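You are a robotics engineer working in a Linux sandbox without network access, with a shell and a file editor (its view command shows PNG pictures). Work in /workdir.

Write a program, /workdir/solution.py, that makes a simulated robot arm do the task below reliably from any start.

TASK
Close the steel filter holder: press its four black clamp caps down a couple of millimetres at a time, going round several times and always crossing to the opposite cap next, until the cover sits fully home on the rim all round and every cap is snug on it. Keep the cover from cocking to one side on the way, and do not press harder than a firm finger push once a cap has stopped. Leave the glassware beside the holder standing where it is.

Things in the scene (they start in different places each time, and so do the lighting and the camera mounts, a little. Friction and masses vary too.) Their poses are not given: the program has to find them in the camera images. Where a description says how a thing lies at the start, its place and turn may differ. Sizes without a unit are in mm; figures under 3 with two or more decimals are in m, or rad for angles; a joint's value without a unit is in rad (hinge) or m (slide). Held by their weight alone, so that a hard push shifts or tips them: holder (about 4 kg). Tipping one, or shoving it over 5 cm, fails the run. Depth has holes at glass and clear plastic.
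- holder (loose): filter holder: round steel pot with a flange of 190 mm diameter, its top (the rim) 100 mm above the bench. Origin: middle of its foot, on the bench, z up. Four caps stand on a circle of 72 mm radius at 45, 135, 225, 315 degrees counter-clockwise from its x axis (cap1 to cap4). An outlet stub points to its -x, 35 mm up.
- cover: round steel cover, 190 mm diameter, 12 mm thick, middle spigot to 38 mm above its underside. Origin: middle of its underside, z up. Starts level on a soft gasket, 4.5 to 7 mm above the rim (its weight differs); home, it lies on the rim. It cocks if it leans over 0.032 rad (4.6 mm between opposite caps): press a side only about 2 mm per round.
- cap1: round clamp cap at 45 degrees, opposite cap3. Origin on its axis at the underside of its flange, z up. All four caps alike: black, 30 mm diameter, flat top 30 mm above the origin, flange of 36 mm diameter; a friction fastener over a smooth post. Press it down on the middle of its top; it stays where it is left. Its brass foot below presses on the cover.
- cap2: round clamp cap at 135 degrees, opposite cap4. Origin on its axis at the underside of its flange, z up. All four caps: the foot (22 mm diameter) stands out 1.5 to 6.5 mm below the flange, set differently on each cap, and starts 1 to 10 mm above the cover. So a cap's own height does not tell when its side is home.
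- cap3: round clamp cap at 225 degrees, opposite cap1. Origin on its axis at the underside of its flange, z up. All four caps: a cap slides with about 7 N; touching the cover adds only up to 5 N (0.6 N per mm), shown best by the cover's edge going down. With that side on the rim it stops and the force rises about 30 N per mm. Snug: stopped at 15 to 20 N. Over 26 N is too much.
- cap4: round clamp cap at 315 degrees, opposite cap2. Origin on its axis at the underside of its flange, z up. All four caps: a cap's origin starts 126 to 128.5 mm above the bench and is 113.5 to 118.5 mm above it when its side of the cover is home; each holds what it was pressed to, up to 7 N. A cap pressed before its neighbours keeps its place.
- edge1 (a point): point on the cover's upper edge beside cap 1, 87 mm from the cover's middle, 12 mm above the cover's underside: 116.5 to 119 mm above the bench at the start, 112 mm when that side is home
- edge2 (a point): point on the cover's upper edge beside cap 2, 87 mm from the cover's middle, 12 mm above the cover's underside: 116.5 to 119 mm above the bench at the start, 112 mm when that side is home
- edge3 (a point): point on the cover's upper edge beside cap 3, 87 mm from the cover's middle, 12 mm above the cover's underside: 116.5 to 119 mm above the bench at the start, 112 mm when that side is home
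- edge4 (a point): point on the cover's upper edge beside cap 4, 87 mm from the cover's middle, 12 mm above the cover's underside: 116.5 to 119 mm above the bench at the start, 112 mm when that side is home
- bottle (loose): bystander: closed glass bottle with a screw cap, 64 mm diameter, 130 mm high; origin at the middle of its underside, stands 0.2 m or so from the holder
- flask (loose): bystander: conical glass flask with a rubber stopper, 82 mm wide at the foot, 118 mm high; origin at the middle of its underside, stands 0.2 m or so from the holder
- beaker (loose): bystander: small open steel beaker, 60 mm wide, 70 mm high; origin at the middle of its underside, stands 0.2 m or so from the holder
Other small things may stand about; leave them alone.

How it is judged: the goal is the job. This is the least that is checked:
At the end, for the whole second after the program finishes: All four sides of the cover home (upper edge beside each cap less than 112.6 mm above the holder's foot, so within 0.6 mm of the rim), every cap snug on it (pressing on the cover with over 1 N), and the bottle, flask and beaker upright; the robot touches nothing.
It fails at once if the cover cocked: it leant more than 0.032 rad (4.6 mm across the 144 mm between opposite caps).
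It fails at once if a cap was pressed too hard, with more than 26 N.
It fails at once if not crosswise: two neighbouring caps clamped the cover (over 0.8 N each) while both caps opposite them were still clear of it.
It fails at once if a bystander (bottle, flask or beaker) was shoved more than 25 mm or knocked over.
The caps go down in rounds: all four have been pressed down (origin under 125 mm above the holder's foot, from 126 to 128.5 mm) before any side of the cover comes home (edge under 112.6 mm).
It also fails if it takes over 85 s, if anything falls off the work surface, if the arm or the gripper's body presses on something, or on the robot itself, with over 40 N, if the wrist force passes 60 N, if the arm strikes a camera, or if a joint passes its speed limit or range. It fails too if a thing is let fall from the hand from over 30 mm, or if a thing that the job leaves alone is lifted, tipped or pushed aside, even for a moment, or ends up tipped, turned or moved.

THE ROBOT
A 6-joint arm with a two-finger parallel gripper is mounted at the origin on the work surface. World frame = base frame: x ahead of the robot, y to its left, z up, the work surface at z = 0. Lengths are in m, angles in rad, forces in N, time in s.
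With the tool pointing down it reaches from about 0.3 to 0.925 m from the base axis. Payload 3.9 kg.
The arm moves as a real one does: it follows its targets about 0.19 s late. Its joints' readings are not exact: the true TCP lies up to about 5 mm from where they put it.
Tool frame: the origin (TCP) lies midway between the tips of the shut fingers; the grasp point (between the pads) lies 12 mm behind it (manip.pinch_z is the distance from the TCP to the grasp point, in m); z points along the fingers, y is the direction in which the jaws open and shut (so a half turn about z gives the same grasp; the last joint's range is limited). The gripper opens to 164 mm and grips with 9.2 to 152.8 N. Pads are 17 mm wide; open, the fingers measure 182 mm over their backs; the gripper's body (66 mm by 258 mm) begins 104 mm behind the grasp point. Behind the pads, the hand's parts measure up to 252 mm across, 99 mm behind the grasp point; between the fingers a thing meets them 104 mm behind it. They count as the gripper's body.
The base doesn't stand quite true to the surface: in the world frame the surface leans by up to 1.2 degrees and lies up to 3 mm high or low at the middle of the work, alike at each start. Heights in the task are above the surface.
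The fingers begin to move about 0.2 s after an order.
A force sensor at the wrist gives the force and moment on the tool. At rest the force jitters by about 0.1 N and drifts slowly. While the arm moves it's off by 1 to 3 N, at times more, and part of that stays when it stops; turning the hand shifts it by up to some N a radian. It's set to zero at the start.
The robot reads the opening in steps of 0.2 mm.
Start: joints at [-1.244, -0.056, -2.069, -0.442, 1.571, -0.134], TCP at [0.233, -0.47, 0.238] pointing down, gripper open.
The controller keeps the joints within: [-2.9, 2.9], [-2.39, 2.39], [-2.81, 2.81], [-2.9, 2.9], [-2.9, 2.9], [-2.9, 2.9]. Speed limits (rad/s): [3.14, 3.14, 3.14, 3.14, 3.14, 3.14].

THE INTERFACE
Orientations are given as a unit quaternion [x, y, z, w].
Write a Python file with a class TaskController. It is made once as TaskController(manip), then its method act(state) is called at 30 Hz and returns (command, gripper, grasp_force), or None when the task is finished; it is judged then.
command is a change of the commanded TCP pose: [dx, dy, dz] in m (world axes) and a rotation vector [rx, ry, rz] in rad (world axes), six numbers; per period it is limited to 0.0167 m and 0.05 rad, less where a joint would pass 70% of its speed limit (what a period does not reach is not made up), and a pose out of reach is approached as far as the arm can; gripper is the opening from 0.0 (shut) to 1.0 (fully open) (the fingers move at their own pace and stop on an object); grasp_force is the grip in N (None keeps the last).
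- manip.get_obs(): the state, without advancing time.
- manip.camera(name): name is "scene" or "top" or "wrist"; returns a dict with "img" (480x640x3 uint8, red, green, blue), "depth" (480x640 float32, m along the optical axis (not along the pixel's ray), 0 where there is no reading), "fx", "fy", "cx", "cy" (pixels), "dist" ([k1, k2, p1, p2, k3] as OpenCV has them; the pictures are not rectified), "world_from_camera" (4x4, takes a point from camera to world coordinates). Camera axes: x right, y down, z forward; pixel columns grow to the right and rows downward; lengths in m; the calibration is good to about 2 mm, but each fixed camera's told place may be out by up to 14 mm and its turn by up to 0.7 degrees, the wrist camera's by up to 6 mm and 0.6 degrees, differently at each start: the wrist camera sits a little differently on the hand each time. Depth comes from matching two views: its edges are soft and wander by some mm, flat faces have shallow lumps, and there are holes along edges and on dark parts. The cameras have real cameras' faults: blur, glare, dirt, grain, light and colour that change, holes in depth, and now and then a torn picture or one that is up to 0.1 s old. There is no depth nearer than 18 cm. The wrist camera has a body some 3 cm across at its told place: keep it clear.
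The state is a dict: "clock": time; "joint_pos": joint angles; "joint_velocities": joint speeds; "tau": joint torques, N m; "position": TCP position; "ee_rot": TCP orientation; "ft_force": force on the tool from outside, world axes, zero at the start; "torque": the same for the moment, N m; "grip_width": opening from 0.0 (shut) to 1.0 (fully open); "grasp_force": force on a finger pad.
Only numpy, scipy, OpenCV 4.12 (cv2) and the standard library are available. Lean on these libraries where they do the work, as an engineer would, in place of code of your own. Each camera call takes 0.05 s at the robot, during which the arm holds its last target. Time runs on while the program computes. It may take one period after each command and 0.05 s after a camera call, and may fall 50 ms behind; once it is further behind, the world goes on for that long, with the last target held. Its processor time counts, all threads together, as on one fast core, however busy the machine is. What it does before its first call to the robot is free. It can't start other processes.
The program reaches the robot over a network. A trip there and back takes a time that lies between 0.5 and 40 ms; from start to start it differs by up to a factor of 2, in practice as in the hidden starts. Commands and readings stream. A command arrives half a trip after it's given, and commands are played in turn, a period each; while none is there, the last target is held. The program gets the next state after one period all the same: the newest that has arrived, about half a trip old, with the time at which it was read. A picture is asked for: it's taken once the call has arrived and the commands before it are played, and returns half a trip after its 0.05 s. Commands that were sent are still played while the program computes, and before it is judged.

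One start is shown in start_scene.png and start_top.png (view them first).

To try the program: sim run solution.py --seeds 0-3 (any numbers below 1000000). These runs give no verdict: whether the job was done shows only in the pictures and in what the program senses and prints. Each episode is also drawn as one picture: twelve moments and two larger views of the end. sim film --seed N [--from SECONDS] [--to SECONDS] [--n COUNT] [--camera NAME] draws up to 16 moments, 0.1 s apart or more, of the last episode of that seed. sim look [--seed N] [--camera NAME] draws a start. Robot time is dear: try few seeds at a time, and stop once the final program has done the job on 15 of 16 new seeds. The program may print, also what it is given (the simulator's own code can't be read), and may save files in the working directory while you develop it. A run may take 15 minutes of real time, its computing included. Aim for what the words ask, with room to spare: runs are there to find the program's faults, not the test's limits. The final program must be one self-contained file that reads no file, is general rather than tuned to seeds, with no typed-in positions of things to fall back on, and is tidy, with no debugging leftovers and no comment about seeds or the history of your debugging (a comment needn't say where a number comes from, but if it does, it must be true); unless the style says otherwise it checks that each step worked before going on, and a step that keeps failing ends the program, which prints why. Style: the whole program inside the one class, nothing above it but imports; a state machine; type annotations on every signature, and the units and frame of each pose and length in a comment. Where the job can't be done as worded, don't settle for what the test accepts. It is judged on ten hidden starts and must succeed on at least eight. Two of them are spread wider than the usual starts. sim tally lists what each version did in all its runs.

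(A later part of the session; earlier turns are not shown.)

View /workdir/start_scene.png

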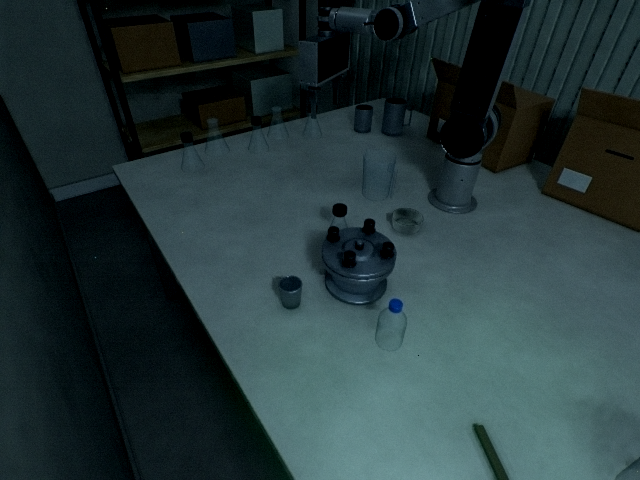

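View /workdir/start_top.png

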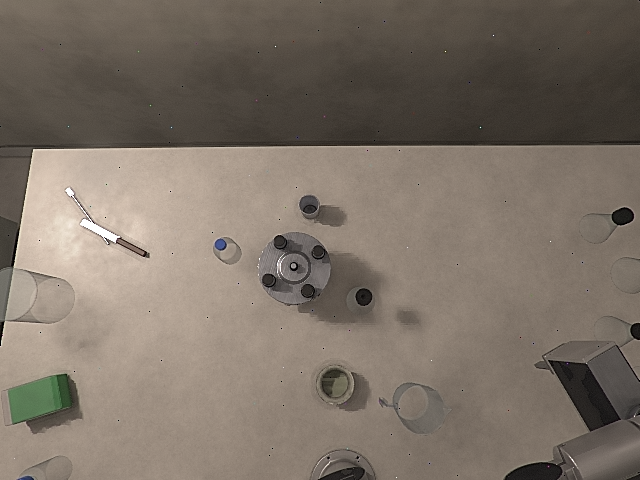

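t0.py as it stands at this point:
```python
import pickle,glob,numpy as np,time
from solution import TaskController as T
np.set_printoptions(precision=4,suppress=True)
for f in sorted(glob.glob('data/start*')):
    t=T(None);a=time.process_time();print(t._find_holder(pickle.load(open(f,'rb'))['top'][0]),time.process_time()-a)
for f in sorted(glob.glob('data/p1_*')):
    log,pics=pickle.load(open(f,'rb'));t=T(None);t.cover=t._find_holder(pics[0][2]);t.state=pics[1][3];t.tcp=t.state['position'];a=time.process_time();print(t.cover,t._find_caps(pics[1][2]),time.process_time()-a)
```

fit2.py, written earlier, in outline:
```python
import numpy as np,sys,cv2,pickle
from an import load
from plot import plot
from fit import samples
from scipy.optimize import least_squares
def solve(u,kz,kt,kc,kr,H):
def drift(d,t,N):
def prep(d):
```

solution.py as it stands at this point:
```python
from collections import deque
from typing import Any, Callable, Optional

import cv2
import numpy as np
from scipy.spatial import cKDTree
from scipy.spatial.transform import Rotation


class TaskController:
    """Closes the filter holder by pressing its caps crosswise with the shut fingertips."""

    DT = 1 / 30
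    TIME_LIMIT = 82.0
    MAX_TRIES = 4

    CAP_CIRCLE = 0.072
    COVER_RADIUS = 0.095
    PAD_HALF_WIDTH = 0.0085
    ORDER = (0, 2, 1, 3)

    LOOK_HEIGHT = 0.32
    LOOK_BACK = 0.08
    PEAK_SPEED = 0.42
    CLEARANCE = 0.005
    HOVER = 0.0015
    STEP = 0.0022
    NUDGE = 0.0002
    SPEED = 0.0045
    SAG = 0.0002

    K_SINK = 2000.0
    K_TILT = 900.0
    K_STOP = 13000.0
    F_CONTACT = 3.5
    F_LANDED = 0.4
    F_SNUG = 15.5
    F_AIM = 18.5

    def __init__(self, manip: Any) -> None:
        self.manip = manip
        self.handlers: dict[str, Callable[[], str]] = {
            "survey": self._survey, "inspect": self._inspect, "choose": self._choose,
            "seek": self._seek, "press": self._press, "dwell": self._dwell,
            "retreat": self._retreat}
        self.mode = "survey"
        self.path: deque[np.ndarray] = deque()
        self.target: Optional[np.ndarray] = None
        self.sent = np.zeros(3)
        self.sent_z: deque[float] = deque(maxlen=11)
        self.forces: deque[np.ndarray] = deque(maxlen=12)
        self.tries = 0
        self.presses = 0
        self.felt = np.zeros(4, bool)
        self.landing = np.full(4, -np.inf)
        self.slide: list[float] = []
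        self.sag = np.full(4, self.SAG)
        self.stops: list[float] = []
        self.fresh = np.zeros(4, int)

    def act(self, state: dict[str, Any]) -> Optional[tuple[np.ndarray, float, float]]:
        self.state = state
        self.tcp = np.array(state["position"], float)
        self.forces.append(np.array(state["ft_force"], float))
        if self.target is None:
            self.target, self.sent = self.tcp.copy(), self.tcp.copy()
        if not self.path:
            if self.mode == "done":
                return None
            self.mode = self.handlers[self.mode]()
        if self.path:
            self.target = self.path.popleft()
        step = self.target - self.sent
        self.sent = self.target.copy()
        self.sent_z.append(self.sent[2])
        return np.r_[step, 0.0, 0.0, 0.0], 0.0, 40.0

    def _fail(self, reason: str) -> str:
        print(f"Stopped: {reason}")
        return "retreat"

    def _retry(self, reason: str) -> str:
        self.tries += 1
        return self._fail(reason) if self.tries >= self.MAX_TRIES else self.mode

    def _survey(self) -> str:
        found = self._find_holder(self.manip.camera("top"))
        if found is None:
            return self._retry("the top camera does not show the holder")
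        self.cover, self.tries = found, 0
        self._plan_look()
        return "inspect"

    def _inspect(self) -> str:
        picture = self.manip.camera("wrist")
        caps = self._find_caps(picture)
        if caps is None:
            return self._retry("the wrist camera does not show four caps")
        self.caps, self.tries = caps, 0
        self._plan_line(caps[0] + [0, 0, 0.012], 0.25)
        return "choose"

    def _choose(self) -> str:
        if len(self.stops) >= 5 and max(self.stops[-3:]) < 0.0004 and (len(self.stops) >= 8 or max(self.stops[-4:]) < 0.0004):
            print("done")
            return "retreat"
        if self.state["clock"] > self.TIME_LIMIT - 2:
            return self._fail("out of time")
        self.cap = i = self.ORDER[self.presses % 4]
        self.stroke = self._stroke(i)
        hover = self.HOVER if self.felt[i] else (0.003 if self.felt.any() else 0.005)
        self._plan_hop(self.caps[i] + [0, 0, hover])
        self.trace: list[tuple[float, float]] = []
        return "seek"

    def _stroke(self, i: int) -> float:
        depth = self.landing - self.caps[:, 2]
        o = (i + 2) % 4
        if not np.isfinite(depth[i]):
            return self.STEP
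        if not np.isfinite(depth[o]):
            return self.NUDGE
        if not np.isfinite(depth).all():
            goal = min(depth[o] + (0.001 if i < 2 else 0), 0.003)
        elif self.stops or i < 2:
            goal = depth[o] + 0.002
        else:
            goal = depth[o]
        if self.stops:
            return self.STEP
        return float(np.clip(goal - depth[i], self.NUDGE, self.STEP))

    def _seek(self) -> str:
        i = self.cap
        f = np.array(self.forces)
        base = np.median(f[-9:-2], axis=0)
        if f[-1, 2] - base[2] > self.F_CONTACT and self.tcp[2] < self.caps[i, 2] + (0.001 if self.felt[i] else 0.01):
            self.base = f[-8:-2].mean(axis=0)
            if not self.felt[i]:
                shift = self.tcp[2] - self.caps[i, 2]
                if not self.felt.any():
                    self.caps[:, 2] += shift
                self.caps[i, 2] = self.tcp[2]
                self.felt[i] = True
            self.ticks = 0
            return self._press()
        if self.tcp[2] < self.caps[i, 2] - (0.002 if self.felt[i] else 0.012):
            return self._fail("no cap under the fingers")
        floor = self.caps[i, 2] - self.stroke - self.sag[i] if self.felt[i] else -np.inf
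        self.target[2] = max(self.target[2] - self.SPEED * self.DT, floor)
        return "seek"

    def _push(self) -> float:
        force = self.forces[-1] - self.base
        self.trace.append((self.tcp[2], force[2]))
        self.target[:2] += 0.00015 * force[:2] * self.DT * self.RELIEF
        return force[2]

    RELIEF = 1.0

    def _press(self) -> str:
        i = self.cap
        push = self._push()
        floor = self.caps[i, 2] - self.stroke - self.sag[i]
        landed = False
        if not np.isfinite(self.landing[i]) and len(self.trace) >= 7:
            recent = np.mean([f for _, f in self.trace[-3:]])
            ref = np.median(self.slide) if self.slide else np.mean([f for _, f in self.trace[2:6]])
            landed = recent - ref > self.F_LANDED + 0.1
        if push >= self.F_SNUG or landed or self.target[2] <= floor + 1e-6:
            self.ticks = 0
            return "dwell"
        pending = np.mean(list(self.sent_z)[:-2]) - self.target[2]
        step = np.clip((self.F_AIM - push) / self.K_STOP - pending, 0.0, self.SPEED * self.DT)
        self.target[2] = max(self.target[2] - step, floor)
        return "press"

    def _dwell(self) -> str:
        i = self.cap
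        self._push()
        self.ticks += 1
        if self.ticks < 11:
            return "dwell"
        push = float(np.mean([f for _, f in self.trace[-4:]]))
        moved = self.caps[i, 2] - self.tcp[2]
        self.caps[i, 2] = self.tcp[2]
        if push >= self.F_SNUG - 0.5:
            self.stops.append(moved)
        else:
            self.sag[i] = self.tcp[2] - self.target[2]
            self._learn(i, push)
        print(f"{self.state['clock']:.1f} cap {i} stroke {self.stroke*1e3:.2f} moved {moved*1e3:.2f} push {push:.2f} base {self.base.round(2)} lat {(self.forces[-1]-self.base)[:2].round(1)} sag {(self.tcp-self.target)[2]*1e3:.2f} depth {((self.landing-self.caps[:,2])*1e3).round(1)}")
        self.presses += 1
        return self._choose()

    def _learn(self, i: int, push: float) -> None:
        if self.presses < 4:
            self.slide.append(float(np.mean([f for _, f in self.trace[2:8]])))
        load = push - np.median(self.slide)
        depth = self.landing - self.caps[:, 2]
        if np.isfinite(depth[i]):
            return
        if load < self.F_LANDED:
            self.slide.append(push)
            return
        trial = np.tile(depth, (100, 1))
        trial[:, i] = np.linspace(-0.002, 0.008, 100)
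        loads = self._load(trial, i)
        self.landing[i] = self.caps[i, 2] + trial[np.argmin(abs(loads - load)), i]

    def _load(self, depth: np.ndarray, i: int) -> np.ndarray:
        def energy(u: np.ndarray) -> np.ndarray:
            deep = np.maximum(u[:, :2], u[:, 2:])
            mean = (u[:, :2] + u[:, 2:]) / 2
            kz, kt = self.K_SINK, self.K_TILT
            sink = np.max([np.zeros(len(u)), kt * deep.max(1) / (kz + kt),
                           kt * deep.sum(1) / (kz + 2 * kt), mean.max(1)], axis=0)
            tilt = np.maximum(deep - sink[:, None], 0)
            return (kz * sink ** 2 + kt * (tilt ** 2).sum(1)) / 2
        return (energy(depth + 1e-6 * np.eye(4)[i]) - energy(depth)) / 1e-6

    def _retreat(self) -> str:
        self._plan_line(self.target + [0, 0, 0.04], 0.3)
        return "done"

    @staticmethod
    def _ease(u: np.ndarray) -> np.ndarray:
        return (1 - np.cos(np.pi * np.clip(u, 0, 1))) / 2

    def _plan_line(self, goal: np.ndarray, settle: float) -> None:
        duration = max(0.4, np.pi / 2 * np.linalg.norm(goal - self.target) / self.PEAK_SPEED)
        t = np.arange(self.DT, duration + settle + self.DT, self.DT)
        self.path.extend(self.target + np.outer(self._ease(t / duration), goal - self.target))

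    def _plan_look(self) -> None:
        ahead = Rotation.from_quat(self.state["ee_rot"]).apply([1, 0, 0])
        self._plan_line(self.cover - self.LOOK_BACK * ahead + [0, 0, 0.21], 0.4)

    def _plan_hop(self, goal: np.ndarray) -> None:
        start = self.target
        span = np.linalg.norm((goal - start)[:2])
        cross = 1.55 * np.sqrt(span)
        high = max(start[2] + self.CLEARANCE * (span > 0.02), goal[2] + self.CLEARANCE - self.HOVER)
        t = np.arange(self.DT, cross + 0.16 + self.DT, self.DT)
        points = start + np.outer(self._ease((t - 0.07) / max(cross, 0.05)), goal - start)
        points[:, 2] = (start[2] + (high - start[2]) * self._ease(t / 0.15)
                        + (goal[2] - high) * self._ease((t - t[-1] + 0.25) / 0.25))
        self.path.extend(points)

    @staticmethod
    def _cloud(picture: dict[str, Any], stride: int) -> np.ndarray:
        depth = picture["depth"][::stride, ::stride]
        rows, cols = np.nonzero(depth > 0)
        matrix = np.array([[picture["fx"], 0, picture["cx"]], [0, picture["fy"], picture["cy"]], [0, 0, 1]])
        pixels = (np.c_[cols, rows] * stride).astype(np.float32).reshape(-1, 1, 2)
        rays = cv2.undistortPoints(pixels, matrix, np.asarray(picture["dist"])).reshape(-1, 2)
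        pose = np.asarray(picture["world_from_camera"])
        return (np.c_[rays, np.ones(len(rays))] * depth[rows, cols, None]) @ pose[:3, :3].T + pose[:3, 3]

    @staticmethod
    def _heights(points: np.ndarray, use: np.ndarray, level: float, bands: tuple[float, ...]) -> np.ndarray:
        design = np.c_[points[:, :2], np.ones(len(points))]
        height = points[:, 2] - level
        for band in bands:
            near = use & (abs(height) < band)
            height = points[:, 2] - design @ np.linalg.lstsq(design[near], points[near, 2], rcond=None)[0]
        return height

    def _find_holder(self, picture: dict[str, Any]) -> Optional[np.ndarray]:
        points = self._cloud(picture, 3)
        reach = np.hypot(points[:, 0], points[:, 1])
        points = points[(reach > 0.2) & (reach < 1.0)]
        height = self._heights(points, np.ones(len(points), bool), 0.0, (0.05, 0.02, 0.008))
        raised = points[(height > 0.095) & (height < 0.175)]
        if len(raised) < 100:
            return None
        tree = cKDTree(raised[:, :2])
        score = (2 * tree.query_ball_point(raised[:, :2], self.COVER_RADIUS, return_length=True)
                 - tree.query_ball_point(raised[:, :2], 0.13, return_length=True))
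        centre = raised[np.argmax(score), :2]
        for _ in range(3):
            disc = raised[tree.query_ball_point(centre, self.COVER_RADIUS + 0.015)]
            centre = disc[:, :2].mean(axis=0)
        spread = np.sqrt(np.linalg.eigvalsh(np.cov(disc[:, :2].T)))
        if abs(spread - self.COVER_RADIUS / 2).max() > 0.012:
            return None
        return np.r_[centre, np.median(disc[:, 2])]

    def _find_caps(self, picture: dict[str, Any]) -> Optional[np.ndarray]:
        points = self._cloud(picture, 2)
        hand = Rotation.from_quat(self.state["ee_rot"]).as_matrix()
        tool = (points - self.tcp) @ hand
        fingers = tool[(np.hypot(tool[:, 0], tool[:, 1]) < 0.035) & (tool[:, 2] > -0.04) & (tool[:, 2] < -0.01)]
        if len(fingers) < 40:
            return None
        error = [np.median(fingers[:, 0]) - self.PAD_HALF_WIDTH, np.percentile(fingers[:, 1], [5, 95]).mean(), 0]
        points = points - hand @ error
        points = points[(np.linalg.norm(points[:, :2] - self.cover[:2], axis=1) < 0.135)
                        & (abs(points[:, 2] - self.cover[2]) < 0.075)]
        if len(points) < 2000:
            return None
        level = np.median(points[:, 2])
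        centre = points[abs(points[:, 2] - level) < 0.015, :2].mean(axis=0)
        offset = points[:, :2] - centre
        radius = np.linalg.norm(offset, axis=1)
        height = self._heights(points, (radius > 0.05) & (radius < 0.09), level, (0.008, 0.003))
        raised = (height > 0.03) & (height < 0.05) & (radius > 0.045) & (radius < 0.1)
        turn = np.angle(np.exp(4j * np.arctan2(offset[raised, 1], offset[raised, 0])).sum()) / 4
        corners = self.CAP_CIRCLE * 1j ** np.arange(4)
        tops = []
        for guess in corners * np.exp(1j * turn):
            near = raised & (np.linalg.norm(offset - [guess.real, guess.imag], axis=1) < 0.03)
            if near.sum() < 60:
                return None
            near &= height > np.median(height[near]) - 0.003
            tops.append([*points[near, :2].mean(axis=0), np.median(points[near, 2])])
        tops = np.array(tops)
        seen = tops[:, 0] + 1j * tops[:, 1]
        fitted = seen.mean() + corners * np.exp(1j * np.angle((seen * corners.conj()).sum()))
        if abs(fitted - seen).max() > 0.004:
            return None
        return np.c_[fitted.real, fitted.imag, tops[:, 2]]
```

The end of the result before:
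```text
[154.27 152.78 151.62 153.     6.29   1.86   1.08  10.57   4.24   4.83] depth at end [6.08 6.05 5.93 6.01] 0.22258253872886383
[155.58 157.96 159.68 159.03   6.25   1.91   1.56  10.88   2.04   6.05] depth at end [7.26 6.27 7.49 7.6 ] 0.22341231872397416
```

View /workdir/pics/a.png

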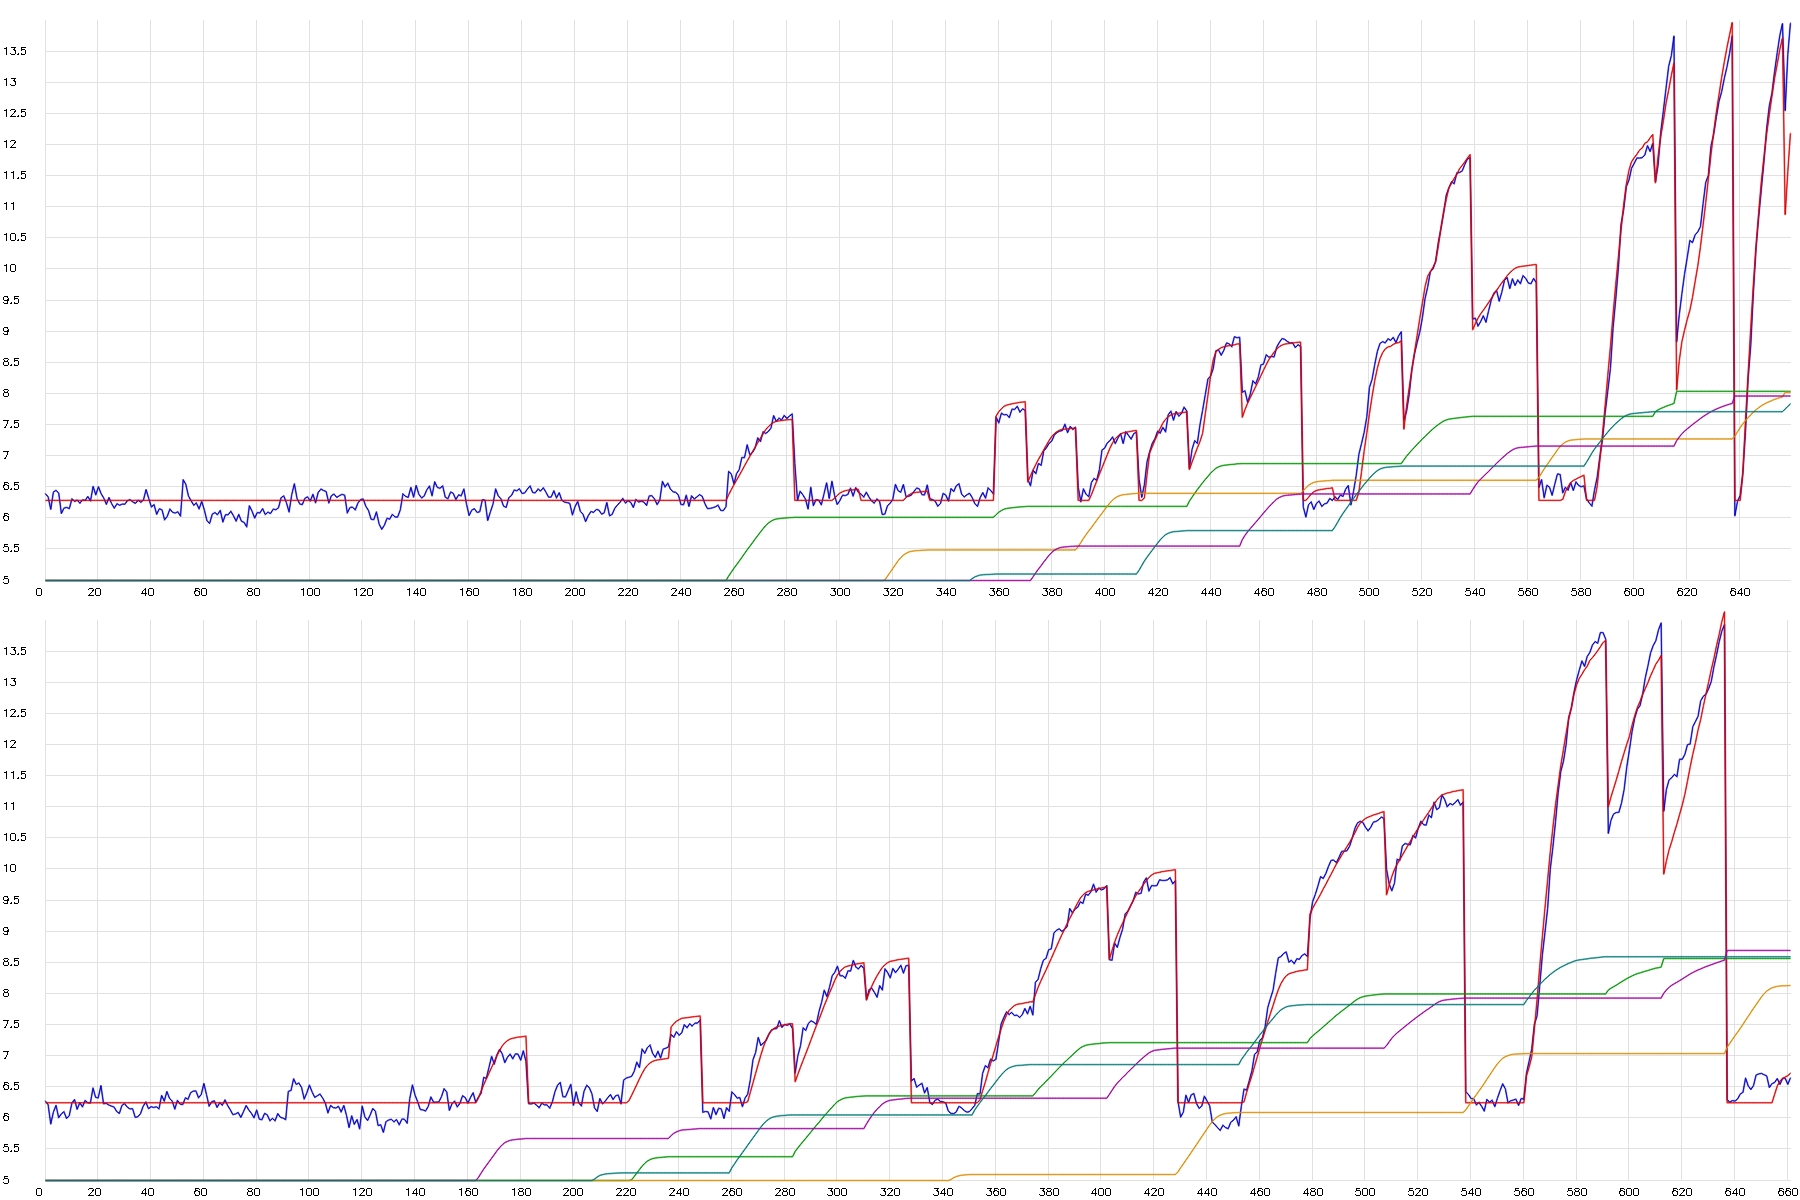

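```bash
cd /workdir; cat > solution.py <<'E'
from collections import deque
from typing import Any, Callable, Optional

import cv2
import numpy as np
from scipy.optimize import least_squares
from scipy.spatial import cKDTree
from scipy.spatial.transform import Rotation


class TaskController:
    """Closes the filter holder by pressing its caps crosswise with the shut fingertips.

    The cameras give the caps' places; the rest is done by feel. The force beyond a cap's sliding
    friction is the load on its foot. A spring model of the cover, fitted to those loads, tells how
    deep each foot is, and each stroke is cut so that a cap stays just ahead of its opposite.

    States: survey -> inspect -> (travel -> seek -> press -> release, once a press) -> retreat.

    Units are m, N, s and rad. Points are in the world frame, z up, unless a comment says otherwise.
    A cap's height is the z the TCP reads when on its top. A foot's depth is how far it lies below
    the top of the undisturbed cover. Caps are numbered 0 to 3 round the holder.
    """

    DT = 1 / 30                 # s, control period
    DEADLINE = 82.5             # s, leaves time to retreat
    MAX_TRIES = 6
    ORDER = (0, 2, 1, 3)        # one round: each cap is followed or preceded by its opposite

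    CAP_CIRCLE = 0.072          # m, radius
    CAP_RISE = 0.042            # m, most that a cap's top starts above the cover
    FREE_TRAVEL = 0.001         # m, least gap under a foot at the start
    MAX_TRAVEL = 0.019          # m, more than any cap can go down
    COVER_RADIUS = 0.095        # m
    PAD_HALF_WIDTH = 0.0085     # m, tool x of the fingers' face towards the wrist camera

    LOOK_RISE = 0.21            # m, TCP above the cover for the wrist picture
    LOOK_BACK = 0.08            # m, TCP behind the cover's middle along tool x for that picture
    CLEARANCE = 0.005           # m, TCP above the caps between presses
    TRAVEL_SPEED = 0.42         # m/s, peak on long moves
    FAST = 0.0042               # m/s, pressing
    SLOW = 0.0015               # m/s, pressing where a small overrun matters
    RUN_ON = 0.14               # s, the fingers keep going down after the order to lift

    STROKE = 0.0022             # m, longest press
    LEAD = 0.0011               # m, a foot may go this much deeper than its opposite
    WAIT_DEPTH = 0.0026         # m, deepest foot while any other is still in the air
    RIM_DEPTH = 0.0043          # m, from this foot depth on the cover may meet the rim
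    SETTLED = 0.0004            # m, a snug cap gives less than this when pressed again

    F_CONTACT = 3.5             # N, fingers are on a cap
    F_LANDED = 0.55             # N, load that shows that a foot is on the cover
    F_ALONE = 0.8               # N, load at which a cap waits for its opposite to land
    F_SNUG = 15.5               # N, the cap has stopped: lift
    F_CEILING = 19.5            # N, motion still under way must not take the force past this
    F_BUMP = 12.0               # N, a collision between presses

    K_SINK = 1900.0             # N/m, gasket against sinking of the cover's middle
    K_TILT = 1100.0             # N/m, gasket against tilt, as sinking at a cap less the middle's
    K_FOOT = 10500.0            # N/m, a foot on the cover
    K_STOP = 9000.0             # N/m, stopped cap and arm in series
    YIELD = 0.00035             # m/s per N, giving way to sideways force on the fingertips
    # Sinking under each cap from the cover's pose [middle, tilt to cap 0, tilt to cap 1], all in m.
    SIDES = np.array([[1.0, 1, 0], [1, 0, 1], [1, -1, 0], [1, 0, -1]])

    def __init__(self, manip: Any) -> None:
        self.manip = manip
        self.handlers: dict[str, Callable[[], str]] = {
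            "survey": self._survey, "inspect": self._inspect, "travel": self._travel,
            "seek": self._seek, "press": self._press, "release": self._release,
            "retreat": self._retreat}
        self.mode = "survey"
        self.since = 0.0                                    # s, when this state began
        self.tries = 0
        self.state: dict[str, Any] = {}
        self.tcp = np.zeros(3)                              # m, world, as read
        self.target = np.zeros(3)                           # m, world, wanted TCP
        self.sent: deque[np.ndarray] = deque(maxlen=11)     # m, world, latest targets sent
        self.path: deque[np.ndarray] = deque()              # m, world, targets to come
        self.forces: deque[np.ndarray] = deque(maxlen=8)    # N, world, latest raw readings
        self.zeros: deque[np.ndarray] = deque(maxlen=6)     # N, world, readings in free air
        self.force = np.zeros(3)                            # N, world, less the sensor's zero

        self.cover = np.zeros(3)                            # m, world, middle of the cover's top
        self.caps = np.zeros((4, 3))                        # m, world, middles of the caps' tops
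        self.start = np.full(4, np.nan)                     # m, cap heights when first touched
        self.landed = np.zeros(4, bool)
        self.landing = np.full(4, -1.0)                     # m, cap heights at foot depth zero
        self.friction: list[float] = []                     # N, pushes with the foot in the air
        self.samples: list[np.ndarray] = []                 # [cap, load N, four cap heights m]
        self.stopped = np.zeros(4, bool)                    # the latest press ended on the stop
        self.gave = np.full(4, np.inf)                      # m, travel in the latest press

        self.presses = 0
        self.cap = self.ORDER[0]
        self.stroke = 0.0                                   # m, planned for this press
        self.guard = np.inf                                 # N, load that ends this press early
        self.speed = self.FAST                              # m/s
        self.trace: list[tuple[float, float]] = []          # (TCP z m, push N) through this press

    def act(self, state: dict[str, Any]) -> Optional[tuple[np.ndarray, float, float]]:
        """Runs one period. The hand stays shut and keeps its downward start orientation."""
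        self.state = state
        self.tcp = np.array(state["position"], float)
        self.forces.append(np.array(state["ft_force"], float))
        if not self.sent:
            self.target = self.tcp.copy()
            self.sent.append(self.tcp)
            self.zeros.append(self.forces[-1])
        self.force = self.forces[-1] - np.mean(self.zeros, axis=0)

        mode = self.handlers[self.mode]()
        if mode == "done":
            return None
        if mode != self.mode:
            self.mode, self.since = mode, state["clock"]
        if self.path:
            self.target = self.path.popleft()
        step = self.target - self.sent[-1]
        self.sent.append(self.target.copy())
        return np.r_[step, 0.0, 0.0, 0.0], 0.0, 40.0

    # States

    def _survey(self) -> str:
        """Finds the holder with a fixed camera and sets off to look at it from above."""
        cover = self._find_cover(self.manip.camera("top" if self.tries < 3 else "scene"))
        if cover is None:
            return self._retry("the fixed cameras do not show the holder")
        self.cover, self.tries = cover, 0
        self._plan_look()
        return "inspect"

    def _inspect(self) -> str:
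        """Finds the caps with the wrist camera and sets off for the first."""
        if self.path:
            return self._watch_for_bump()
        caps = self._find_caps(self.manip.camera("wrist"))
        if caps is None:
            self._plan_look()
            return self._retry("the wrist camera does not show the caps")
        self.caps, self.tries = caps, 0
        self.zeros.clear()
        self.zeros.append(np.mean(list(self.forces)[-3:], axis=0))
        self._plan_line(caps[self.cap] + [0, 0, 0.008], 0.1)
        return "travel"

    def _travel(self) -> str:
        """Plays the move to just above the next cap, then sizes its press."""
        if self.path:
            return self._watch_for_bump()
        self.stroke, self.guard = self._size_press(self.cap)
        self.speed = self.SLOW if self.stroke < 0.0005 else self.FAST
        if self.stopped[self.cap]:
            self.speed = (self.SLOW + self.FAST) / 2
        return "seek"

    def _seek(self) -> str:
        """Creeps down until the fingertips are on the cap."""
        cap = self.cap
        known = not np.isnan(self.start[cap])
        above = self.tcp[2] - self.caps[cap, 2]             # m
        if self.force[2] > self.F_CONTACT and above < (0.001 if known else 0.01):
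            if np.linalg.norm(self.tcp[:2] - self.caps[cap, :2]) > 0.006:
                return self._stop("the fingers came down off the middle of a cap")
            if not known:
                # The very first touch also shows the camera's height error for all four caps.
                self.caps[cap if self.presses else slice(None), 2] += above
                self.start[cap] = self.tcp[2]
            self.zeros.append(np.median(list(self.forces)[:5], axis=0))
            self.trace = []
            return self._press()
        if above < (-0.003 if known else -0.012) or self._elapsed() > 6.0:
            return self._stop("no cap was felt under the fingers")
        self._descend(self.speed if above < 0.001 else self.FAST)
        return "seek"

    def _press(self) -> str:
        """Slides the cap until its stroke is made, its foot lands or it is snug on the stop."""
        self.trace.append((self.tcp[2], self.force[2]))
        self.target[:2] += self.YIELD * self.force[:2] * self.DT
        moved = self.caps[self.cap, 2] - self.tcp[2]        # m
        if self.presses < 4 and len(self.trace) > 2 and 0.0001 < moved < 0.9 * self.FREE_TRAVEL:
            self.friction.append(self.force[2])
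        load = 0.0                                          # N
        if self.friction and (self.presses >= 4 or moved > self.FREE_TRAVEL):
            load = np.mean([push for _, push in self.trace[-3:]]) - np.mean(self.friction)

        if (self.force[2] >= self.F_SNUG or load >= self.guard
                or moved + self.speed * self.RUN_ON >= self.stroke):
            self._plan_hop(self.ORDER[(self.presses + 1) % 4])
            return "release"
        if self.mode == "press" and self._elapsed() > 4.0:
            return self._stop("a cap neither slides nor comes up against its stop")
        near_guard = load > self.guard - self.F_LANDED / 2
        self._descend(self.SLOW if near_guard else self.speed)
        return "press"

    def _release(self) -> str:
        """Follows the press to its end while the hand lifts, then takes stock."""
        if self.force[2] > self.F_CONTACT:
            self.trace.append((self.tcp[2], self.force[2]))
            return self._stop("the fingers did not come off a cap") if self._elapsed() > 0.6 else "release"
        self._learn(self.cap)
        self.presses += 1
        if self.stopped.all() and self.gave.max() < self.SETTLED:
            return self._finish(f"Closed: all four caps are snug after {self.presses} presses.")
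        if self.start[self.cap] - self.caps[self.cap, 2] > self.MAX_TRAVEL:
            return self._stop("a cap went down further than it can without stopping")
        if self.state["clock"] > self.DEADLINE - 2.5:
            return self._stop(f"out of time with {self.stopped.sum()} caps on their stops")
        self.cap = self.ORDER[self.presses % 4]
        return "travel"

    def _retreat(self) -> str:
        return "retreat" if self.path else "done"

    # Leaving a state

    def _elapsed(self) -> float:
        return self.state["clock"] - self.since

    def _watch_for_bump(self) -> str:
        if np.linalg.norm(self.force) > self.F_BUMP:
            return self._stop("the hand bumped into something")
        return self.mode

    def _retry(self, reason: str) -> str:
        self.tries += 1
        return self._stop(reason) if self.tries >= self.MAX_TRIES else self.mode

    def _stop(self, reason: str) -> str:
        return self._finish(f"Gave up: {reason}.")

    def _finish(self, message: str) -> str:
        print(message)
        self.path.clear()
        self._plan_line(self.target + [0, 0, 0.04], 0.3)
        return "retreat"

    # The cover, by feel

    def _size_press(self, cap: int) -> tuple[float, float]:
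        """Gives the stroke (m) for this cap and the load (N) that is to end it early."""
        if self.stopped.any():
            return self.STROKE, np.inf                      # the rim now bounds the tilt
        opposite = (cap + 2) % 4
        depth = self.landing - self.caps[:, 2]              # m
        loads = self._loads(depth[None])[0]                 # N
        if self.landed[cap] and self.landed[opposite]:
            goal = depth[opposite] + self.LEAD
            if not self.landed.all():
                goal = min(goal, self.WAIT_DEPTH)
            return float(np.clip(goal - depth[cap], 0.0, self.STROKE)), np.inf
        if loads[cap] >= self.F_ALONE:
            return 0.0, np.inf
        # Equal loads on opposite feet mean a level cover.
        return self.STROKE, self.F_LANDED + loads[opposite]

    def _learn(self, cap: int) -> None:
        """Updates the cap's height from the press just made, and the feet's depths from its force."""
        height, push = np.array(self.trace).T               # m, N
        before = self.caps[cap, 2]
        self.caps[cap, 2] = min(before, height.min())
        self.gave[cap] = before - height.min()
        self.stopped[cap] = push.max() >= self.F_SNUG
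        sliding = height < before - 0.0001
        sliding[:2] = sliding[-1:] = False
        deepest = (self.landing - self.caps[:, 2]).max()
        if not sliding.any() or self.stopped.any() or (self.landed.all() and deepest > self.RIM_DEPTH):
            return

        height, load = height[sliding], push[sliding] - np.mean(self.friction)
        for part in np.array_split(np.arange(len(load)), max(1, len(load) // 4)):
            heights = self.caps[:, 2].copy()
            heights[cap] = height[part].mean()
            self.samples.append(np.r_[cap, load[part].mean(), heights])
        if not self.landed[cap] and load[-4:].mean() >= self.F_LANDED:
            self.landed[cap] = True
            self.landing[cap] = self.caps[cap, 2] + max(deepest, 0.0) + 0.001
        if not self.landed[cap] and self.presses >= 4:
            self.friction.extend(push[sliding][:len(load) // 2])
        if self.landed.any():
            self._fit_landings()

    def _fit_landings(self) -> None:
        """Fits the heights at which the landed feet meet the undisturbed cover to all loads felt."""
        samples = np.array(self.samples)
        rows, caps = np.arange(len(samples)), samples[:, 0].astype(int)

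        def misfit(shift_mm: np.ndarray) -> np.ndarray:
            landing = self.landing.copy()
            landing[self.landed] += shift_mm / 1000
            return self._loads(landing - samples[:, 2:])[rows, caps] - samples[:, 1]

        fit = least_squares(misfit, np.zeros(self.landed.sum()), loss="soft_l1", f_scale=0.3,
                            ftol=1e-3, max_nfev=12)
        self.landing[self.landed] += fit.x / 1000

    def _loads(self, depth: np.ndarray) -> np.ndarray:
        """Loads (N) on the feet of a cover at rest on its gasket, for each row of four depths (m)."""
        gasket = np.diag([self.K_SINK, self.K_TILT, self.K_TILT])
        squeeze = depth
        for _ in range(5):
            feet = self.K_FOOT * (squeeze > 0)
            stiffness = gasket + (self.SIDES.T * feet[:, None]) @ self.SIDES
            pose = np.linalg.solve(stiffness, ((feet * depth) @ self.SIDES)[..., None])[..., 0]
            squeeze = depth - pose @ self.SIDES.T
        return self.K_FOOT * np.maximum(squeeze, 0.0)

    # Motion

    def _descend(self, speed: float) -> None:
        """Lowers the target at speed (m/s), or less if meeting a stop would overload the cap."""
        under_way = np.mean([point[2] for point in self.sent][:-2]) - self.target[2]    # m
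        room = (self.F_CEILING - self.force[2]) / self.K_STOP - under_way               # m
        self.target[2] -= np.clip(room, 0.0, speed * self.DT)

    @staticmethod
    def _ease(share: np.ndarray) -> np.ndarray:
        return (1 - np.cos(np.pi * np.clip(share, 0, 1))) / 2

    def _plan_line(self, goal: np.ndarray, rest: float) -> None:
        """Plans a straight move to goal (m, world) and a rest (s) there."""
        duration = max(0.4, np.pi / 2 * np.linalg.norm(goal - self.target) / self.TRAVEL_SPEED)
        times = np.arange(self.DT, duration + rest + self.DT, self.DT)
        self.path.extend(self.target + np.outer(self._ease(times / duration), goal - self.target))

    def _plan_look(self) -> None:
        """Plans the move to where the wrist camera sees the whole cover; a retry looks from aside."""
        aside = 0.015 * self.tries * (-1) ** self.tries     # m, along tool y
        offset = Rotation.from_quat(self.state["ee_rot"]).apply([-self.LOOK_BACK, aside, 0])
        self._plan_line(self.cover + offset + [0, 0, self.LOOK_RISE], 0.45)

    def _plan_hop(self, cap: int) -> None:
        """Plans the lift off the present cap, the crossing, and the drop to just above this cap."""
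        hover = 0.003 if np.isnan(self.start[cap]) else 0.0008          # m
        goal = self.caps[cap] + [0, 0, hover]
        high = max(self.tcp[2], goal[2] - hover) + self.CLEARANCE       # m, world z
        lift, wait, drop = 0.12, 0.07, 0.25                             # s
        crossing = 1.55 * np.sqrt(np.linalg.norm(goal[:2] - self.target[:2]))   # s, at 2 m/s^2
        times = np.arange(self.DT, wait + crossing + 0.12, self.DT)
        points = self.target + np.outer(self._ease((times - wait) / crossing), goal - self.target)
        points[:, 2] = (self.target[2] + (high - self.target[2]) * self._ease(times / lift)
                        + (goal[2] - high) * self._ease((times - times[-1]) / drop + 1))
        self.path.extend(points)

    # Vision

    @staticmethod
    def _cloud(picture: dict[str, Any], stride: int) -> np.ndarray:
        """The picture's depth as points (m, world)."""
        depth = picture["depth"][::stride, ::stride]
        rows, cols = np.nonzero(depth > 0)
        if not len(rows):
            return np.zeros((0, 3))
        matrix = np.array([[picture["fx"], 0, picture["cx"]], [0, picture["fy"], picture["cy"]], [0, 0, 1]])
        pixels = (np.c_[cols, rows] * stride).astype(np.float32).reshape(-1, 1, 2)
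        rays = cv2.undistortPoints(pixels, matrix, np.asarray(picture["dist"])).reshape(-1, 2)
        pose = np.asarray(picture["world_from_camera"])
        return (np.c_[rays, np.ones(len(rays))] * depth[rows, cols, None]) @ pose[:3, :3].T + pose[:3, 3]

    @staticmethod
    def _fit_plane(points: np.ndarray, level: float, bands: tuple[float, ...]) -> np.ndarray:
        """Plane z = [x, y, 1] @ result (m, world) through the points near z = level, in narrowing bands (m)."""
        design = np.c_[points[:, :2], np.ones(len(points))]
        plane = np.array([0.0, 0.0, level])
        for band in bands:
            near = abs(points[:, 2] - design @ plane) < band
            plane = np.linalg.lstsq(design[near], points[near, 2], rcond=None)[0]
        return plane

    def _find_cover(self, picture: dict[str, Any]) -> Optional[np.ndarray]:
        """Middle of the cover's top (m, world): a lone disc of its size at its height over the bench."""
        points = self._cloud(picture, 3)
        reach = np.hypot(points[:, 0], points[:, 1])
        points = points[(reach > 0.2) & (reach < 1.0)]
        bench = self._fit_plane(points, 0.0, (0.05, 0.02, 0.008))
        height = points[:, 2] - points[:, :2] @ bench[:2] - bench[2]
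        raised = points[(height > 0.095) & (height < 0.175)]
        if len(raised) < 100:
            return None
        tree = cKDTree(raised[:, :2])
        trials = raised[::3, :2]
        inside = tree.query_ball_point(trials, self.COVER_RADIUS, return_length=True)
        around = tree.query_ball_point(trials, 0.13, return_length=True) - inside
        centre = trials[np.argmax(inside - around)]
        for _ in range(3):
            disc = raised[tree.query_ball_point(centre, self.COVER_RADIUS + 0.015)]
            centre = disc[:, :2].mean(axis=0)
        if len(disc) < 80:
            return None
        spread = np.sqrt(np.linalg.eigvalsh(np.cov(disc[:, :2].T)))     # m, half the radius for a disc
        if abs(spread - self.COVER_RADIUS / 2).max() > 0.012:
            return None
        return np.r_[centre, np.median(disc[:, 2])]

    def _find_caps(self, picture: dict[str, Any]) -> Optional[np.ndarray]:
        """Middles of the four caps' tops (m, world), in turn round the holder."""
        points = self._cloud(picture, 2)
        # The shut fingers are in the picture at a known place, which shows the camera's mounting error.
        hand = Rotation.from_quat(self.state["ee_rot"]).as_matrix()
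        tool = (points - self.tcp) @ hand                               # m, tool frame
        fingers = tool[(np.hypot(tool[:, 0], tool[:, 1]) < 0.035) & (abs(tool[:, 2] + 0.025) < 0.015)]
        if len(fingers) < 30:
            return None
        error = [np.median(fingers[:, 0]) - self.PAD_HALF_WIDTH,        # m, tool frame
                 np.percentile(fingers[:, 1], [5, 95]).mean(), 0.0]
        points = points - hand @ error

        points = points[(np.linalg.norm(points[:, :2] - self.cover[:2], axis=1) < 0.135)
                        & (abs(points[:, 2] - self.cover[2]) < 0.075)]
        if len(points) < 1500:
            return None
        level = np.median(points[:, 2])                                 # m, world z of the cover
        self.cover = np.r_[points[abs(points[:, 2] - level) <= 0.015, :2].mean(axis=0), level]
        # Places round the cover's middle as complex numbers: m, world x + i y.
        places = (points[:, :2] - self.cover[:2]) @ [1, 1j]
        ring = (abs(places) > 0.045) & (abs(places) < 0.105)
        plane = self._fit_plane(points[ring], level, (0.008, 0.003))
        height = points[:, 2] - points[:, :2] @ plane[:2] - plane[2]    # m, over the cover
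        raised = ring & (height > 0.03) & (height < 0.05)

        corners = self.CAP_CIRCLE * 1j ** np.arange(4)
        turn = np.angle(np.exp(4j * np.angle(places[raised])).sum()) / 4
        seen, rise, counts = np.zeros(4, complex), np.full(4, self.CAP_RISE), np.zeros(4)
        for cap, guess in enumerate(corners * np.exp(1j * turn)):
            top = raised & (abs(places - guess) < 0.03)
            if top.sum() >= 30:
                top &= height > np.median(height[top]) - 0.003
                seen[cap], rise[cap], counts[cap] = places[top].mean(), np.median(height[top]), top.sum()
        whole = counts > 0.6 * counts.max()
        if whole.sum() < 3:
            return None
        seen, model = seen[whole], corners[whole]
        spin = np.exp(1j * np.angle(np.vdot(model - model.mean(), seen - seen.mean())))
        fitted = seen.mean() + (corners - model.mean()) * spin
        if abs(fitted[whole] - seen).max() > 0.004:
            return None
        xy = self.cover[:2] + np.c_[fitted.real, fitted.imag]
        return np.c_[xy, xy @ plane[:2] + plane[2] + rise]
E
python3 t0.py; python3 - <<'E'
import pickle,glob,numpy as np
from solution import TaskController as T
for f in sorted(glob.glob('/workdir/data/start*')):
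    d=pickle.load(open(f,'rb'));print(T(None)._find_cover(d['top'][0]),T(None)._find_cover(d['scene'][0]))
for f in sorted(glob.glob('/workdir/data/p1_*')):
    log,pics=pickle.load(open(f,'rb'));t=T(None);t.cover=t._find_cover(pics[0][2]);t.state=pics[1][3];t.tcp=t.state['position'];print(t._find_caps(pics[1][2]))
E
cat > off.py <<'E'
"""Offline stand-in: fitted cover model + lagging arm + sensor noise."""
import os;os.environ['OMP_NUM_THREADS']='1';os.environ['OPENBLAS_NUM_THREADS']='1'
import numpy as np,sys,io,contextlib
from collections import deque
from solution import TaskController
from fit2 import A,B
def run(seed,noise=1.0,hard=False,verbose=False):
    r=np.random.default_rng(seed)
    kz,kt,kc,kr=1.9*r.uniform(.85,1.15),1.1*r.uniform(.75,1.3),10.5*r.uniform(.8,1.3),r.uniform(2.5,5)
    H=r.uniform(4.5,7);org=r.uniform(126,128.5,4);foot=r.uniform(1.5,6.5,4)
    if hard: foot=r.choice([1.5,6.5],4)
    foot=np.minimum(foot,org-113-H);top=org+30;land=112+H+foot+30;fr=6.3+r.normal(0,.04,4)
    xy=np.array([600,0])+72*np.array([[1,0],[0,1],[-1,0],[0,-1]]);K=np.diag([kz,kt,kt]);X=[np.zeros(3)]
    def solve(tp):
        u=land-tp;x=X[0]
        for it in range(30):
            a=(u-A@x>0)*kc;b=(B@x-H>0)*kr
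            y=np.linalg.solve(K+(A.T*a)@A+(B.T*b)@B,(a*u)@A+(b*H)@B.reshape(16,3))
            if abs(y-x).max()<1e-7:break
            x=y if it<8 else (x+y)/2
        X[0]=x;return x,kc*np.maximum(u-A@x,0)
    class M:
        def camera(s,n):return None
    class C(TaskController):
        def _find_cover(s,p):return np.array([.6,0,.12])
        def _find_caps(s,p):return np.c_[xy,top+r.uniform(-4,4)+r.normal(0,.6,4)]/1e3
    c=C(M());cmd=np.array([233,-470,238.]);lag=cmd.copy();q=deque([cmd.copy()]*int(r.integers(3,5)));zb=cmd[2];z=zb;F=0;ou=0;dr=r.normal(0,.005);db=r.uniform(.3,.7,4)
    tilt=0;cross=0;Fm=0;t=0;x,L=solve(top);order=True;p=cmd.copy();v=0;out=io.StringIO();mv=0
    with contextlib.redirect_stdout(sys.stdout if verbose else out):
      while t<90:
        ou=ou*.91+r.normal(0,.13*np.sqrt(1-.91**2))
        f=F+noise*(ou+r.normal(0,.07+min(v/100,.8)))+dr*t
        n0=c.presses
        a=c.act(dict(clock=t,position=(p+[0,0,r.normal(0,.01)])/1e3,ft_force=np.array([0,0,f]),ee_rot=[1,0,0,0]))
        if verbose and c.presses>n0:print(round(t,1),c.ORDER[n0%4],round(c.stroke*1e3,2),round(c.guard,2),(c.gave[c.ORDER[n0%4]]*1e3).round(2),(land-top).round(1),((c.landing-c.caps[:,2])*1e3).clip(-9).round(1),L.round(1),(2*x[1:]).round(1),round(max(q_[1] for q_ in c.trace),1))
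        if a is None:break
        t+=1/30;cmd=cmd+a[0][:3]*1e3;q.append(cmd.copy());old=lag.copy();lag=lag+(q.popleft()-lag)*.27;v=np.linalg.norm(lag-old)*30
        d=np.linalg.norm(xy-lag[:2],axis=1);i=d.argmin();zb=np.clip(zb,lag[2]-db[i],lag[2]+db[i]);F=0;z=zb
        ks=15.
        if d[i]<25 and zb<top[i]:
            for _ in range(12):
                ex=ks*(top[i]-zb)-fr[i]-L[i]
                if ex<.005:break
                top[i]-=ex/(ks+kc*.7);x,L=solve(top)
            F=ks*(top[i]-zb);z=top[i]-F/70;Fm=max(Fm,F)
        for j in range(4):
            while L[j]>(7.7 if not(F>0 and j==i) else 7.7+F): top[j]+=.02;x,L=solve(top)
        p=np.r_[lag[:2],z];tilt=max(tilt,2*np.hypot(*x[1:]))
        for j in range(4):
            if L[(j+2)%4]<.1 and L[(j+3)%4]<.1:cross=max(cross,min(L[j],L[(j+1)%4]))
        if (x[0]+1.21*abs(x[1:]).max()>H-.6) and (top-30>=125).any():order=False
    return t,c.presses,tilt,cross,Fm,L.min(),H-x[0]+1.21*abs(x[1:]).max(),order,'Closed' in out.getvalue(),out.getvalue()
if __name__=='__main__':
    from multiprocessing import Pool
    n=int(sys.argv[1]);noise=float(sys.argv[2]);hard=len(sys.argv)>3
    R=Pool(4).starmap(run,[(s,noise,hard) for s in range(n)]);a=np.array([r[:9] for r in R],float)
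    for k,nm in enumerate('time presses tilt cross Fmax Lmin gap'.split()):print(nm,np.percentile(a[:,k],[0,10,50,90,99,100]).round(2),a[:,k].argmax())
    bad=(a[:,0]>85)|(a[:,2]>4.6)|(a[:,3]>.8)|(a[:,4]>26)|(a[:,5]<1)|(a[:,6]>.6)|(a[:,7]==0)
    print('bad',np.where(bad)[0],'notclosed',[(i,r[9]) for i,r in enumerate(R) if not r[8]][:8])
E
sed -i 's/_find_holder/_find_cover/' t0.py; time python3 off.py 200 1; python3 off.py 200 1 hard
```

```text
[ 0.59288646 -0.03134624  0.12833753] [ 0.62220881 -0.00124008  0.11868536]
[ 0.59291957 -0.0758511   0.13619736] [ 0.59788318 -0.05102152  0.10976928]
[0.47730466 0.26535106 0.12075867] [0.51200173 0.25972737 0.10616994]
[ 0.63161488 -0.0316474   0.12333355] [ 0.6309417  -0.01181648  0.12741109]
[[ 0.65542769 -0.0679589   0.16674147]
 [ 0.6439395   0.03321432  0.16607879]
 [ 0.54276627  0.02172613  0.16523144]
 [ 0.55425446 -0.07944709  0.16592535]]
[[ 0.6596953  -0.0666116   0.15839426]
 [ 0.57415187 -0.01138187  0.15854443]
 [ 0.51892215 -0.0969253   0.16030883]
 [ 0.60446557 -0.15215502  0.16112146]]
[[ 0.64444954 -0.04544327  0.15773889]
 [ 0.55913001  0.01013171  0.15716172]
 [ 0.50355503 -0.07518781  0.15909325]
 [ 0.58887455 -0.1307628   0.15897165]]
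None
time [54.23 60.56 66.65 71.84 76.2  80.77] 6
presses [27.   31.   34.   37.   40.01 43.  ] 6
tilt [1.33 1.62 1.99 2.59 2.99 3.09] 6
cross [0.   0.   0.21 0.79 0.98 1.04] 20
Fmax [16.7  16.87 17.2  17.69 17.88 17.9 ] 129
Lmin [6.92 7.18 7.33 7.44 7.51 7.53] 126
gap [-0.49 -0.4  -0.3  -0.24 -0.21 -0.2 ] 176
bad [ 20  35  38  68  76  81  87  89  93  96  97 109 126 132 147 148 159 170 172 197] notclosed [(6, 'Gave up: out of time with 3 caps on their stops.\n')]
time [51.93 60.15 69.55 74.3  77.47 81.47] 39
presses [26.   31.   36.   39.   41.02 44.  ] 134
tilt [1.33 1.6  2.09 2.72 3.39 3.68] 56
cross [0.   0.   0.17 0.92 1.12 1.28] 153
Fmax [16.7  16.83 17.2  17.64 17.84 17.95] 170
Lmin [6.97 7.21 7.33 7.44 7.52 7.56] 126
gap [-0.49 -0.39 -0.3  -0.24 -0.21 -0.2 ] 176
bad [  7   8  22  26  34  36  37  38  41  42  52  56  61  64  88  95 103 107 109 110 120 121 124 131 136 139 143 145 150 153 167 174 176 180 186 197] notclosed []
Traceback (most recent call last):
  File "/workdir/t0.py", line 5, in <module>
    t=T(None);a=time.process_time();print(t._find_holder(pickle.load(open(f,'rb'))['top'][0]),time.process_time()-a)
                                          ^^^^^^^^^^^^^^
AttributeError: 'TaskController' object has no attribute '_find_holder'. Did you mean: '_find_cover'?

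real	0m29.325s
user	1m47.702s
sys	0m0.231s
```

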